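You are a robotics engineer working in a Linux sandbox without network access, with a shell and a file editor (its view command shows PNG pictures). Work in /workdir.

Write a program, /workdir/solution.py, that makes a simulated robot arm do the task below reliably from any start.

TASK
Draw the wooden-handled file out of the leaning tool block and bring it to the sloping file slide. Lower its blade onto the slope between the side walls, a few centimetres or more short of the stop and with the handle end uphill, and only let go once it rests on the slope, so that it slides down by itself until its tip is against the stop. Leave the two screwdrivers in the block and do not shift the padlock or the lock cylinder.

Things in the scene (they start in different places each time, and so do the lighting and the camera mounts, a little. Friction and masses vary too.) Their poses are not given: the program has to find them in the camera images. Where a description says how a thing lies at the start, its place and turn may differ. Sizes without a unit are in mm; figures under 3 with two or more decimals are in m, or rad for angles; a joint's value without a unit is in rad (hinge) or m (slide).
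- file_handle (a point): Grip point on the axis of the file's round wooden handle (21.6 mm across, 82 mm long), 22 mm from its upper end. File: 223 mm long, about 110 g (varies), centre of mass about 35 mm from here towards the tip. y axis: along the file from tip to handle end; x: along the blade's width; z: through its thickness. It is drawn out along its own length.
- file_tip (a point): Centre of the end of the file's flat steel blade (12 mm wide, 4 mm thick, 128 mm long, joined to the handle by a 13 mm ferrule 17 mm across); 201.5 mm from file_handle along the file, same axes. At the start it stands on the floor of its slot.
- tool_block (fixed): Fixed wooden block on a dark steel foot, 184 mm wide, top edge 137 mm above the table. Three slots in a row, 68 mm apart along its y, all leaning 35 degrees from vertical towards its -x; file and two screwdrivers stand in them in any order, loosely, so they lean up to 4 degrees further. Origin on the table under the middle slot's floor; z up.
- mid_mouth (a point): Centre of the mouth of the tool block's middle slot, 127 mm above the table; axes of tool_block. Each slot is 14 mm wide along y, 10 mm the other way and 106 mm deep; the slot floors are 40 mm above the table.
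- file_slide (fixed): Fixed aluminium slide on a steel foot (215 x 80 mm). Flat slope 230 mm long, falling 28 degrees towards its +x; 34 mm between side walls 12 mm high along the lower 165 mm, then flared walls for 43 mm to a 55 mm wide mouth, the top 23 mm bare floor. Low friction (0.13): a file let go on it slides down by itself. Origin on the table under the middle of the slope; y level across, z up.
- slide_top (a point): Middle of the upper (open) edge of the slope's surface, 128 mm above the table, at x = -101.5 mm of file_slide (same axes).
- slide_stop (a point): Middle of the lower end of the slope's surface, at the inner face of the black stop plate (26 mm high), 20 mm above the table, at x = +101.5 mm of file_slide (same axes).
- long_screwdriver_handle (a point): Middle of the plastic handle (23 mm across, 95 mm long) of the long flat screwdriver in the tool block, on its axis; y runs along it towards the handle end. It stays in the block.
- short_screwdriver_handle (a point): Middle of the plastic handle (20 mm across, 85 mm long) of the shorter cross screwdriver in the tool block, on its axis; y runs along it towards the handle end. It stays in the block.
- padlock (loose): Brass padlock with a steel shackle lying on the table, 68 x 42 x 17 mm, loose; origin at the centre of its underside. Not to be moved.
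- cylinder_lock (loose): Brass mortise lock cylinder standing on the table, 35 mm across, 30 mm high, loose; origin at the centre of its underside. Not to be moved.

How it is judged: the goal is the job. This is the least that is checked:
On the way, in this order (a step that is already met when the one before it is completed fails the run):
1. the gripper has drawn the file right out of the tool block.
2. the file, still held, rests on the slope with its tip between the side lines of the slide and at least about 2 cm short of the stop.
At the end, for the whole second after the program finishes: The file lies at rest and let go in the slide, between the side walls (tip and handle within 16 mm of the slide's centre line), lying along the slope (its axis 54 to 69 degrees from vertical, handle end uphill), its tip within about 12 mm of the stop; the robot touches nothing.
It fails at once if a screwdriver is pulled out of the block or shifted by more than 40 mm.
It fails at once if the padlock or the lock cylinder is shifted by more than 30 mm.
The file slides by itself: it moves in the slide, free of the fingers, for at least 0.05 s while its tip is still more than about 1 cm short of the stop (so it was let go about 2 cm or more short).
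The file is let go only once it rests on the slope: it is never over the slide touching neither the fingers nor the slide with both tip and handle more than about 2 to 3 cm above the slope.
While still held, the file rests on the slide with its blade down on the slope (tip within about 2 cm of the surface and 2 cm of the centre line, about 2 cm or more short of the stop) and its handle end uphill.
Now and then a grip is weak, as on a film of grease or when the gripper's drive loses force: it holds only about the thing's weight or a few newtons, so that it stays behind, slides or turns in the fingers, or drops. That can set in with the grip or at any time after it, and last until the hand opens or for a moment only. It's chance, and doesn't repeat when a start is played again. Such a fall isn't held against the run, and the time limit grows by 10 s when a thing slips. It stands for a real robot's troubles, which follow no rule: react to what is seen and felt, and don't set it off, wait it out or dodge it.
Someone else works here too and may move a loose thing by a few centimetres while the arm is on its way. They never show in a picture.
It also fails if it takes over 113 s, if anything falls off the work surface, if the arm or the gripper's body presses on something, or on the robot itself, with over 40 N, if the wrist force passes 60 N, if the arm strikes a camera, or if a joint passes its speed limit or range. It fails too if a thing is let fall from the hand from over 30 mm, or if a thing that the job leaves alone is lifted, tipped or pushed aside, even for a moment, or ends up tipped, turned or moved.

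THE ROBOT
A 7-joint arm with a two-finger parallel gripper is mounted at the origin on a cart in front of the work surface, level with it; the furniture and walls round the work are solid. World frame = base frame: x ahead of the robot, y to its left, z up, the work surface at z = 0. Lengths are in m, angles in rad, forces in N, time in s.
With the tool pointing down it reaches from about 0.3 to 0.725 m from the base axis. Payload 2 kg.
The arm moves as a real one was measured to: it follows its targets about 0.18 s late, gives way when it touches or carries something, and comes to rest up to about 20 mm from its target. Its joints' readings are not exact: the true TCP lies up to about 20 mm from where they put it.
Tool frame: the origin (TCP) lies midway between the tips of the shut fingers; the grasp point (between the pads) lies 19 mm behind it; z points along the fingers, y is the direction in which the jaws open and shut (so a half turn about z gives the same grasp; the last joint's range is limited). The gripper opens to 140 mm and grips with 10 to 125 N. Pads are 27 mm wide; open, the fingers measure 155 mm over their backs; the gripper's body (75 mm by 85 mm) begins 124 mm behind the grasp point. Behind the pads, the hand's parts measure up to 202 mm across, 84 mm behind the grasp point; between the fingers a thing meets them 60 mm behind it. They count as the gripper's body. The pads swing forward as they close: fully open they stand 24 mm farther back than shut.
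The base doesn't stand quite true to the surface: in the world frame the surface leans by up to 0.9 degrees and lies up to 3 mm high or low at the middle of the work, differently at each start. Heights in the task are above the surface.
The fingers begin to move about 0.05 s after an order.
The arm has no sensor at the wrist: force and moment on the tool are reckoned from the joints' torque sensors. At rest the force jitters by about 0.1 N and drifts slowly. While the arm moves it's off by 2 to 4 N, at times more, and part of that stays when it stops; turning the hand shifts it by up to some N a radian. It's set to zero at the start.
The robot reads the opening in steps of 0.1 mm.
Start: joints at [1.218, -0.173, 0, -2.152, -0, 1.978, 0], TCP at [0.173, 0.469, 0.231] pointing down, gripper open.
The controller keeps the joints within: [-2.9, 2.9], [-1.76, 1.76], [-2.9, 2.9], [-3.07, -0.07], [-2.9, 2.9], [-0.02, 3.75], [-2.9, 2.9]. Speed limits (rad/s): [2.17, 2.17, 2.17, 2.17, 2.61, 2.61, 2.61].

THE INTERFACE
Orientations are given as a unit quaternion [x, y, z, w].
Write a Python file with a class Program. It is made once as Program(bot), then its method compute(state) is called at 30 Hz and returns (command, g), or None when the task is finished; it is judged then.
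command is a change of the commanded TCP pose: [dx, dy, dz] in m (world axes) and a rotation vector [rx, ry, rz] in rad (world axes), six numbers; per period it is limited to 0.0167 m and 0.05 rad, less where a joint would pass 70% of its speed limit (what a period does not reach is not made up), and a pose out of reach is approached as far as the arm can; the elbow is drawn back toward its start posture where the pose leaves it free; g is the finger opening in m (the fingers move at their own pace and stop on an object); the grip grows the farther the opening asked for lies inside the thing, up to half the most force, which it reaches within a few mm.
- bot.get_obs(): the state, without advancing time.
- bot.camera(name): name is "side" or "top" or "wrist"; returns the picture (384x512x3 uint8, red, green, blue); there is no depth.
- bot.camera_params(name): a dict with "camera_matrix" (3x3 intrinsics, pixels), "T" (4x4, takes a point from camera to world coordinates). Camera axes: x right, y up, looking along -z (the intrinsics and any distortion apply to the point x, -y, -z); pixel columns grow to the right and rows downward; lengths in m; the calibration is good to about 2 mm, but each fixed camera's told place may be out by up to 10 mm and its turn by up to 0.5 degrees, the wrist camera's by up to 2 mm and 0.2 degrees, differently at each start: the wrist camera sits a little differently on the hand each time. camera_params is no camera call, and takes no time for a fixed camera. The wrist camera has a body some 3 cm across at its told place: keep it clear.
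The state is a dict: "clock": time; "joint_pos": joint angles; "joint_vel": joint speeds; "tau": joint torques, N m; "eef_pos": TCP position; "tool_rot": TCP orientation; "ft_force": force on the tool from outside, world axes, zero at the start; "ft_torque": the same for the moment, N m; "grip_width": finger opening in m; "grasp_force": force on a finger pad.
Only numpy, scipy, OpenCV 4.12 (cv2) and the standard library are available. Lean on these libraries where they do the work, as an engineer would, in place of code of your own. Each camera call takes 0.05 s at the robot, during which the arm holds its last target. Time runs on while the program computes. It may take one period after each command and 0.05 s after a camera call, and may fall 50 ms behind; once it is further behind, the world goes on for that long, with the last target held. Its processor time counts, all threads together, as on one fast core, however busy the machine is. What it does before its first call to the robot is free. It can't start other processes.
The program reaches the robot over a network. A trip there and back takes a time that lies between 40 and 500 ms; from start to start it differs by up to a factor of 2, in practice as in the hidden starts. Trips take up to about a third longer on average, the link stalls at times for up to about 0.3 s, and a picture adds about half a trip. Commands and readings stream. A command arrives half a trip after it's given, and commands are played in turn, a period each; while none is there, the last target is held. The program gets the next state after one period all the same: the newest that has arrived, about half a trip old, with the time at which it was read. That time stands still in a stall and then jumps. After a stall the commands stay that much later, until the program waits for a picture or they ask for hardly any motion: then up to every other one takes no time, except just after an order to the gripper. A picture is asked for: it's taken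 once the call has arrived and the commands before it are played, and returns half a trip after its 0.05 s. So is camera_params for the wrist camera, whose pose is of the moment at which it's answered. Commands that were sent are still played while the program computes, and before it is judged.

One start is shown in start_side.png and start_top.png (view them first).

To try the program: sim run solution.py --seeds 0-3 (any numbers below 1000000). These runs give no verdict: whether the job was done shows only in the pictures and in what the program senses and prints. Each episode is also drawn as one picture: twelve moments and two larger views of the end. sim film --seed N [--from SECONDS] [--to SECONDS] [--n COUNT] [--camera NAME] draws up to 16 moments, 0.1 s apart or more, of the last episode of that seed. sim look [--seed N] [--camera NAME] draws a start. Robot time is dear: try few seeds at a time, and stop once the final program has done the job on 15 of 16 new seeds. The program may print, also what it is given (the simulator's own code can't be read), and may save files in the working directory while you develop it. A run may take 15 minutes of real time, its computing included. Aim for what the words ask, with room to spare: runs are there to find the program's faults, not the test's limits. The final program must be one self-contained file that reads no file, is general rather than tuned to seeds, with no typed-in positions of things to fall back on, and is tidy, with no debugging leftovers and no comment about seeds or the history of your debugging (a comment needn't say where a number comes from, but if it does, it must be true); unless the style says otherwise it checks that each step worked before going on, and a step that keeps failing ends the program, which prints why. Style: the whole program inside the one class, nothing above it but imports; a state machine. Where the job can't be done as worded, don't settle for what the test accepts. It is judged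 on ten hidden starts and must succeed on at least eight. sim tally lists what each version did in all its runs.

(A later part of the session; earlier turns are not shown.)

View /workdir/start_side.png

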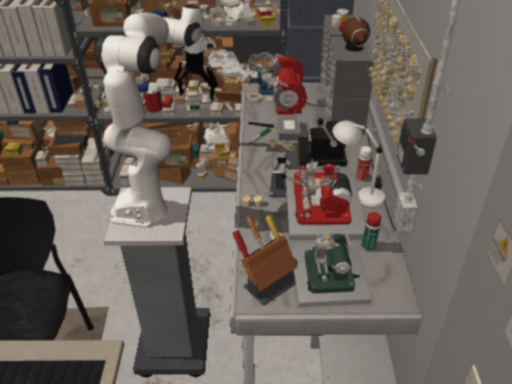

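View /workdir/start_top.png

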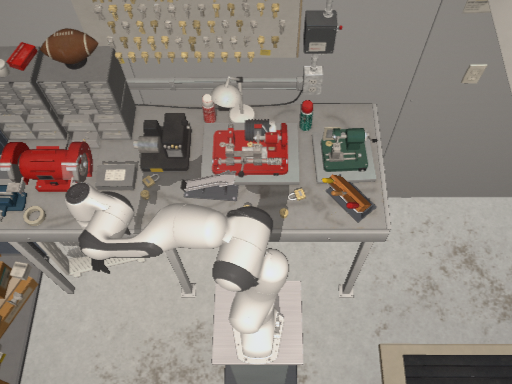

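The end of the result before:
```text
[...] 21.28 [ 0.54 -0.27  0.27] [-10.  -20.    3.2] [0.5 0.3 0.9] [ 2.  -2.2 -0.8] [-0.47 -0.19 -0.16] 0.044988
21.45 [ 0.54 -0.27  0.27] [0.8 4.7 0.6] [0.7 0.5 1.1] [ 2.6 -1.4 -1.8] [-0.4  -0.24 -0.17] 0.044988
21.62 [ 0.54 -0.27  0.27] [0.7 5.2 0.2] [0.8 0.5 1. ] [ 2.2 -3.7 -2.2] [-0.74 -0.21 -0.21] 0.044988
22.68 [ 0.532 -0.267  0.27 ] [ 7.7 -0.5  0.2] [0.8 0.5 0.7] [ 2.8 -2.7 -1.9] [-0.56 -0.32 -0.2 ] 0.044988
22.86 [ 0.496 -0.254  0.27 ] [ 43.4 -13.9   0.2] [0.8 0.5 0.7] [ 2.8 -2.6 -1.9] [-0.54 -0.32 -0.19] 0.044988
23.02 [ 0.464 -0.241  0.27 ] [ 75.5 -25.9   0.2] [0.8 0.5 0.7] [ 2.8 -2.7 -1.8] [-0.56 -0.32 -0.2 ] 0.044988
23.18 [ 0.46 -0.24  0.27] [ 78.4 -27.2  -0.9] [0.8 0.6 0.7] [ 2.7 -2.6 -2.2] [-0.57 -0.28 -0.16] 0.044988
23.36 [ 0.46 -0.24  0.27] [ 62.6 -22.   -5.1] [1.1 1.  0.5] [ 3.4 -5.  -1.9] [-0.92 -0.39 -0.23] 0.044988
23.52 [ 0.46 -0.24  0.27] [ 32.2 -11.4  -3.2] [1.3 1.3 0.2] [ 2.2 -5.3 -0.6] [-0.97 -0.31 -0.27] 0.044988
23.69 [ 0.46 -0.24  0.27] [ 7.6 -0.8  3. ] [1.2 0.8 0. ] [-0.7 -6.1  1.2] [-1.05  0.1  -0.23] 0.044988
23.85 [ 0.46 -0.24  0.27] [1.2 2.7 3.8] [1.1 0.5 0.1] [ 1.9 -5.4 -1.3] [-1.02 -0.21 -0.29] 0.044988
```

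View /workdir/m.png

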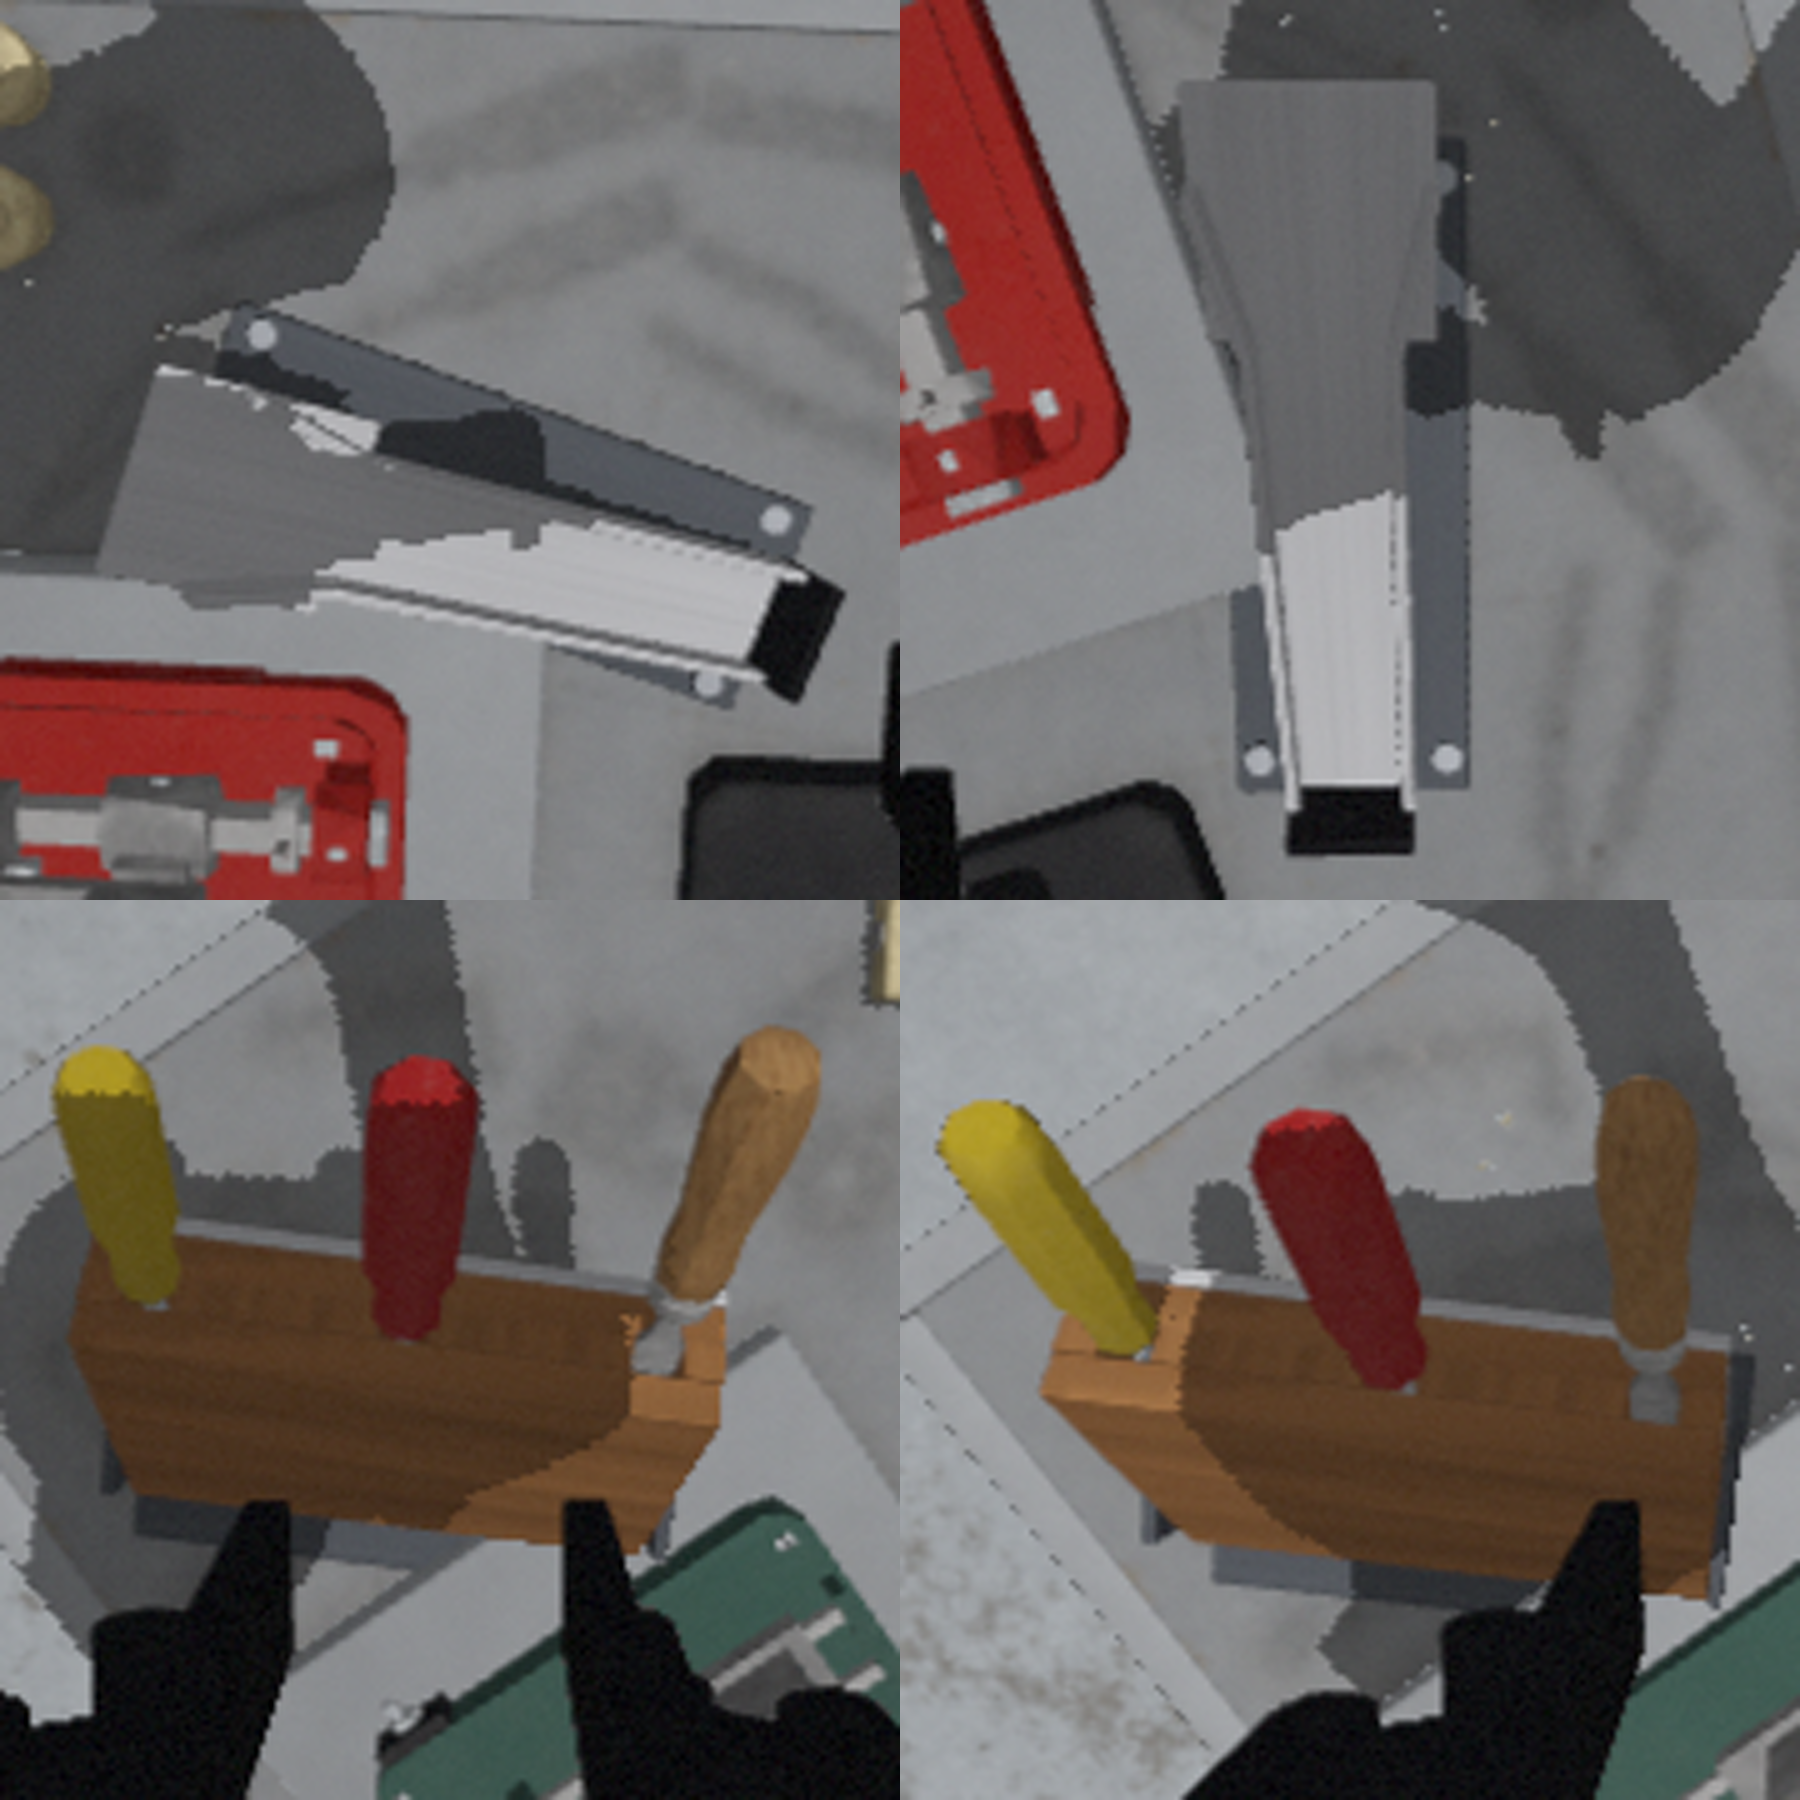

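```bash
cd /workdir; mkdir -p data/look; for s in $(seq 0 39); do f=$(sim look --seed $s --camera top | awk '{print $2}'); mv $f data/look/top$s.png; done
python3 -c "
import cv2,numpy as np
ims=[cv2.resize(cv2.imread(f'data/look/top{i}.png')[150:245,165:400],None,fx=2,fy=2,interpolation=cv2.INTER_CUBIC) for i in range(40)]
cv2.imwrite('m.png',np.vstack([np.hstack(ims[i:i+4]) for i in range(0,40,4)]))
from dev.u import *
log,pics=pickle.load(open('data/p1.pkl','rb'))
out=[]
for i in (6,7,8):
  im=cv2.GaussianBlur(pics[i][1].astype(np.float32),(0,0),0.7)+1
  r,g,b=cv2.split(im)
  sat=(r-b)/r; hue=(g-b)/np.maximum(r-b,1)
  v=cv2.applyColorMap(np.clip((hue-.2)/.6*255,0,255).astype(np.uint8),cv2.COLORMAP_JET);v[sat<.25]=0
  out.append(np.vstack([cv2.resize(x[60:280,60:400],None,fx=2,fy=2,interpolation=0) for x in (v,cv2.applyColorMap(np.clip(sat*255,0,255).astype(np.uint8),cv2.COLORMAP_JET))]))
cv2.imwrite('m2.png',np.hstack(out))
"; sim tally
```

View /workdir/m.png

View /workdir/m2.png

```text
version 1, dev/p0.py: 1 runs, on seeds 0; peak wrist force 0 N, highest fall 0 mm, largest shift of a thing to be left alone 0 mm
version 2, dev/p1.py: 1 runs, on seeds 0; peak wrist force 2 N, highest fall 0 mm, largest shift of a thing to be left alone 0 mm
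The program as it stands hasn't run.
```

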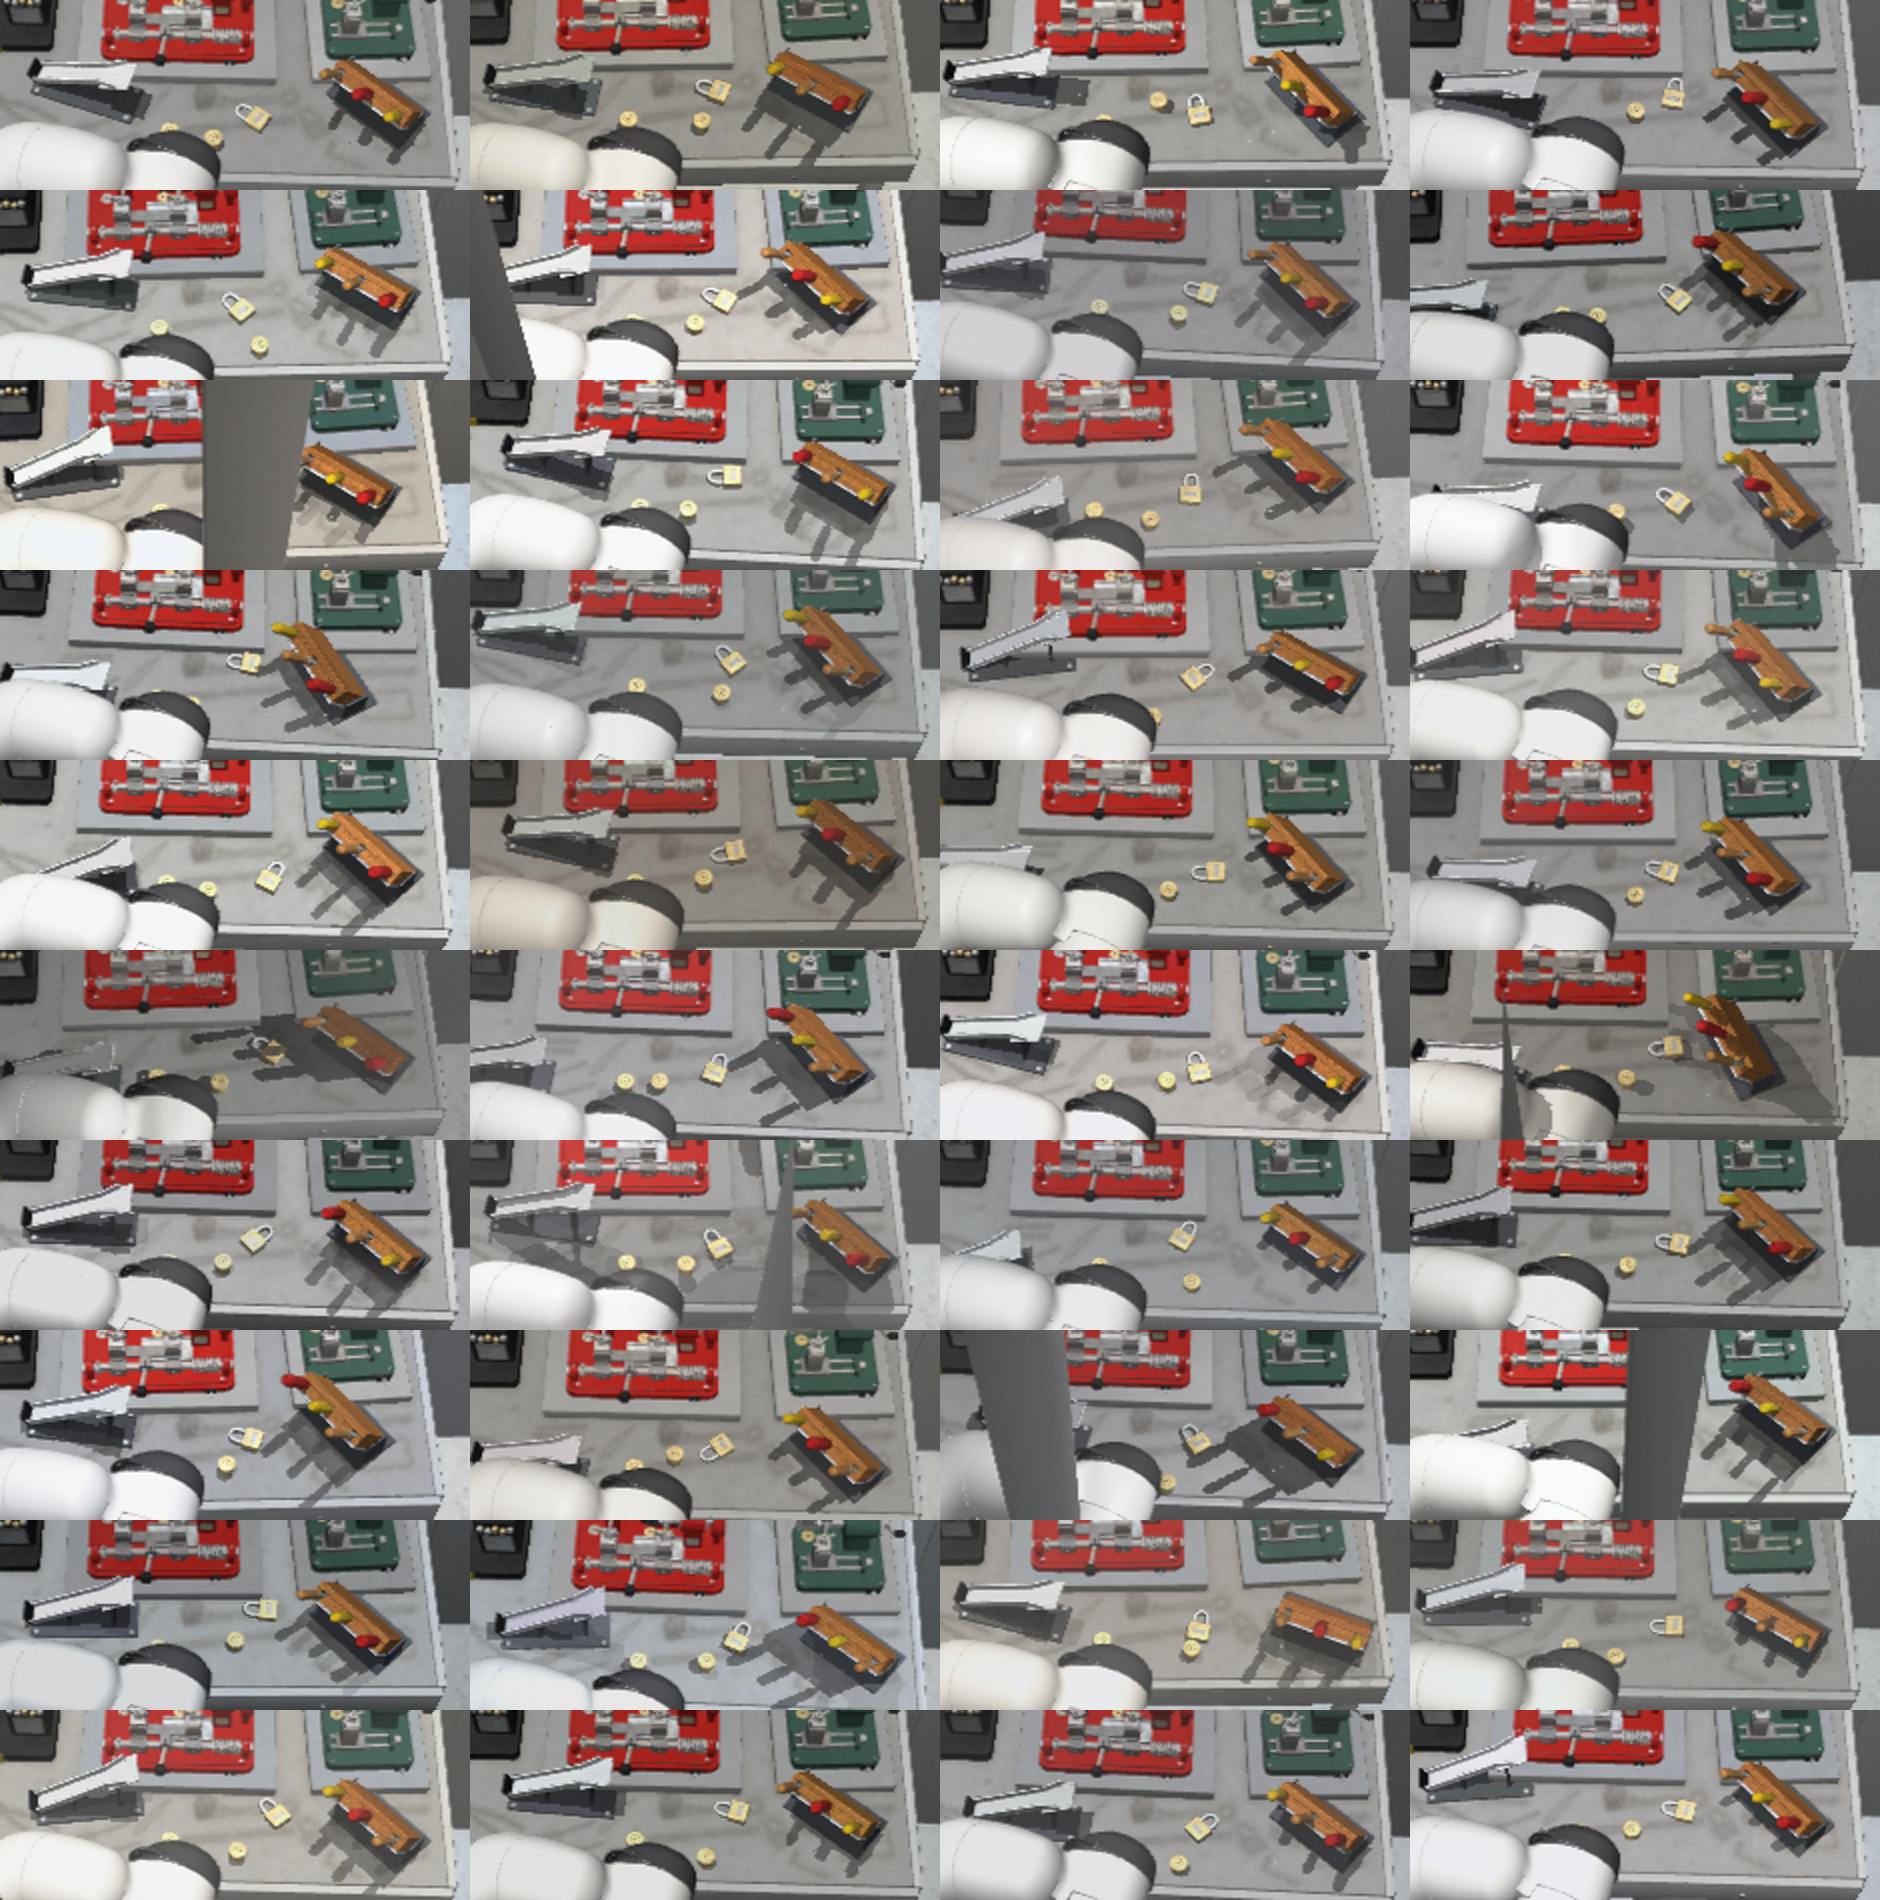

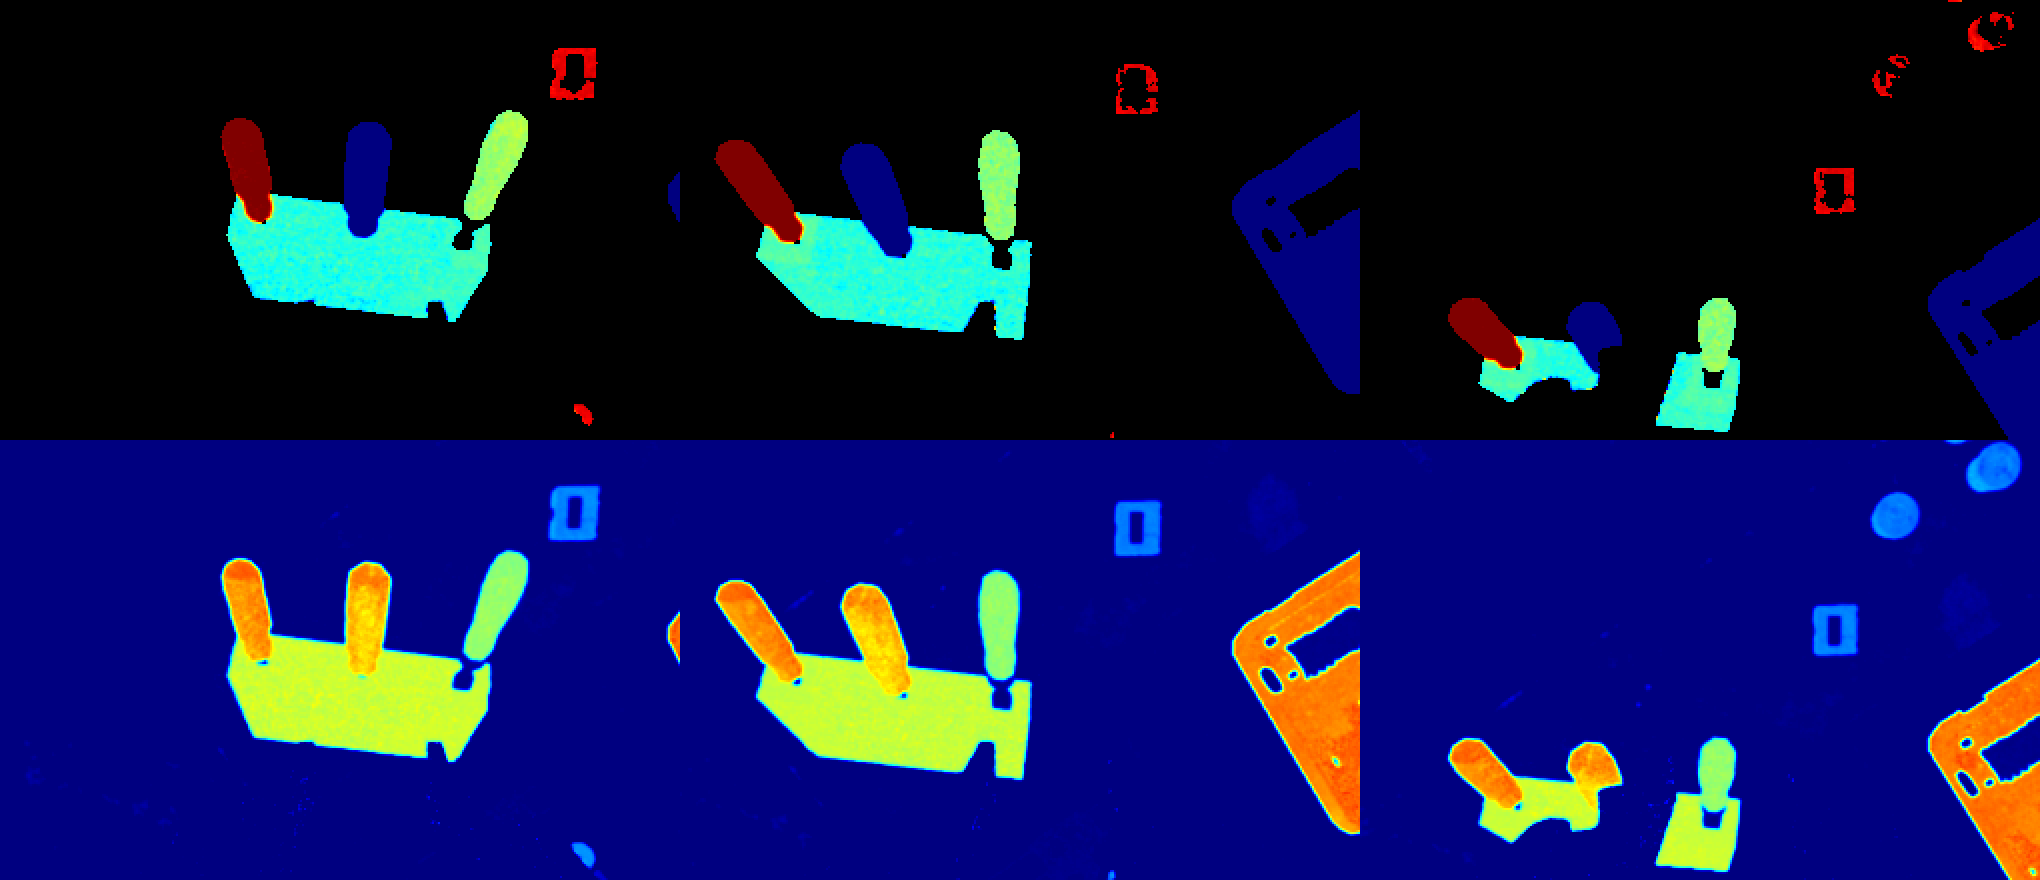

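```bash
cd /workdir; cat > dev/dims.py <<'E'
from dev.u import *
from scipy.optimize import least_squares
log,pics=pickle.load(open('data/p1.pkl','rb'))
c,s=np.cos(np.radians(28)),np.sin(np.radians(28))
P=lambda a,y,h:np.array([.1015-a*c+h*s,y,.02+a*s+h*c])
f0=lambda u,v:(160+(u+.5)/5-.5,90+(v+.5)/5-.5)
f1=lambda u,v:(140+(u-900+.5)/5-.5,65+(v+.5)/5-.5)
names='x y z yaw wt fx fz bx0 bx1 by sw st sp'.split()
def res(q):
    x,y,z,yaw,wt,fx,fz,bx0,bx1,by,sw,st,sp=q[:13]
    o=[(0,P(.23,wt,0),f0(158,368)),(0,P(.23,-wt,0),f0(97,572)),(0,[fx-.1075,.04,fz],f0(240,303)),(0,[fx+.1075,.04,fz],f0(812,507)),(0,[fx+.1075,-.04,fz],f0(733,710)),
     (0,[bx0,by,fz+.002],f0(262,334)),(0,[bx1,by,fz+.002],f0(776,520)),(0,[bx1,-by,fz+.002],f0(708,683)),(0,P(-st,sw,.026),f0(846,594)),(0,P(-st,-sw,.026),f0(800,703)),
     (1,P(.23,-wt,0),f1(1179,80)),(1,P(.23,wt,0),f1(1436,82)),(1,P(sp,wt,0),f1(1437,341)),(1,P(sp,-wt,0),f1(1211,340)),(1,[fx-.1075,.04,fz],f1(1467,140)),(1,[fx+.1075,.04,fz],f1(1469,788)),(1,[fx+.1075,-.04,fz],f1(1238,790)),
     (1,[bx1,by,fz+.002],f1(1447,758)),(1,[bx1,-by,fz+.002],f1(1259,760)),(1,[bx0,by,fz+.002],f1(1445,177)),(1,P(-st,sw,.026),f1(1414,853)),(1,P(-st,-sw,.026),f1(1287,853)),(1,P(0,-.017,0),f1(1300,786)),(1,P(0,.017,0),f1(1402,786))]
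    Rm=R.from_euler('ZYX',[yaw,q[13],q[14]])
    return np.concatenate([proj(pics[i][2],Rm.apply(X)+[x,y,z]+i*q[15:18])[0]-uv for i,X,uv in o])
r=least_squares(res,[.53,.2,0,1.26,.03,0,.006,-.1,.1,.03,.02,.006,.165,0,0,0,0,0])
print(dict(zip(names+['p','r','dx','dy','dz'],r.x.round(4).tolist())));print(r.fun.reshape(-1,2).T.round(1))
def cr(i,x,y,w=150,h=180,f=6): return cv2.resize(pics[i][1][y:y+h,x:x+w,::-1],None,fx=f,fy=f,interpolation=cv2.INTER_CUBIC)
cv2.imwrite('m.png',np.hstack([cr(2,170,140),cr(3,160,120)]))
# handle width profile from the sideways view
for i in (6,7):
  im=pics[i][1].astype(float)+1;sat=(im[...,0]-im[...,2])/im[...,0];print([(v,round(float(np.clip((sat[v,205:240] if i==7 else sat[v,288:330])/.55,0,1).sum()),1)) for v in range(114,186,3)])
E
python3 -m dev.dims
```

View /workdir/m.png

```text
{'x': 0.5449, 'y': 0.2028, 'z': 0.0124, 'yaw': 1.245, 'wt': 0.029, 'fx': 0.0015, 'fz': 0.0015, 'bx0': -0.0947, 'bx1': 0.0972, 'by': 0.0325, 'sw': 0.0203, 'st': 0.0052, 'sp': 0.1647, 'p': 0.0009, 'r': -0.0364, 'dx': -0.0018, 'dy': 0.001, 'dz': 0.0021}
[[ 0.3 -0.3  0.   0.4 -0.5  0.3  0.1  0.2 -0.3 -0.4  0.1 -0.1 -0.1  0.  -0.1  0.1  0.3  0.2  0.1 -0.4 -0.2 -0.1  0.2  0.1]
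 [-0.2  0.  -0.2  0.4  0.  -0.  -0.3 -0.   0.1  0.3  0.2 -0.  -0.2  0.2 -0.2 -0.1  0.2 -0.2 -0.  -0.2  0.1  0.5 -0.  -0.3]]
[(114, 0.0), (117, 11.3), (120, 16.0), (123, 18.0), (126, 19.3), (129, 20.4), (132, 21.0), (135, 20.5), (138, 20.1), (141, 19.8), (144, 19.2), (147, 17.9), (150, 16.6), (153, 16.0), (156, 15.6), (159, 15.0), (162, 14.6), (165, 13.8), (168, 9.4), (171, 4.3), (174, 8.8), (177, 8.9), (180, 8.8), (183, 9.8)]
[(114, 0.0), (117, 0.0), (120, 0.0), (123, 0.0), (126, 8.0), (129, 14.5), (132, 16.9), (135, 18.4), (138, 19.2), (141, 19.4), (144, 19.4), (147, 19.1), (150, 18.1), (153, 17.2), (156, 16.5), (159, 15.6), (162, 14.7), (165, 14.3), (168, 14.8), (171, 14.4), (174, 13.5), (177, 16.1), (180, 16.3), (183, 22.2)]
```

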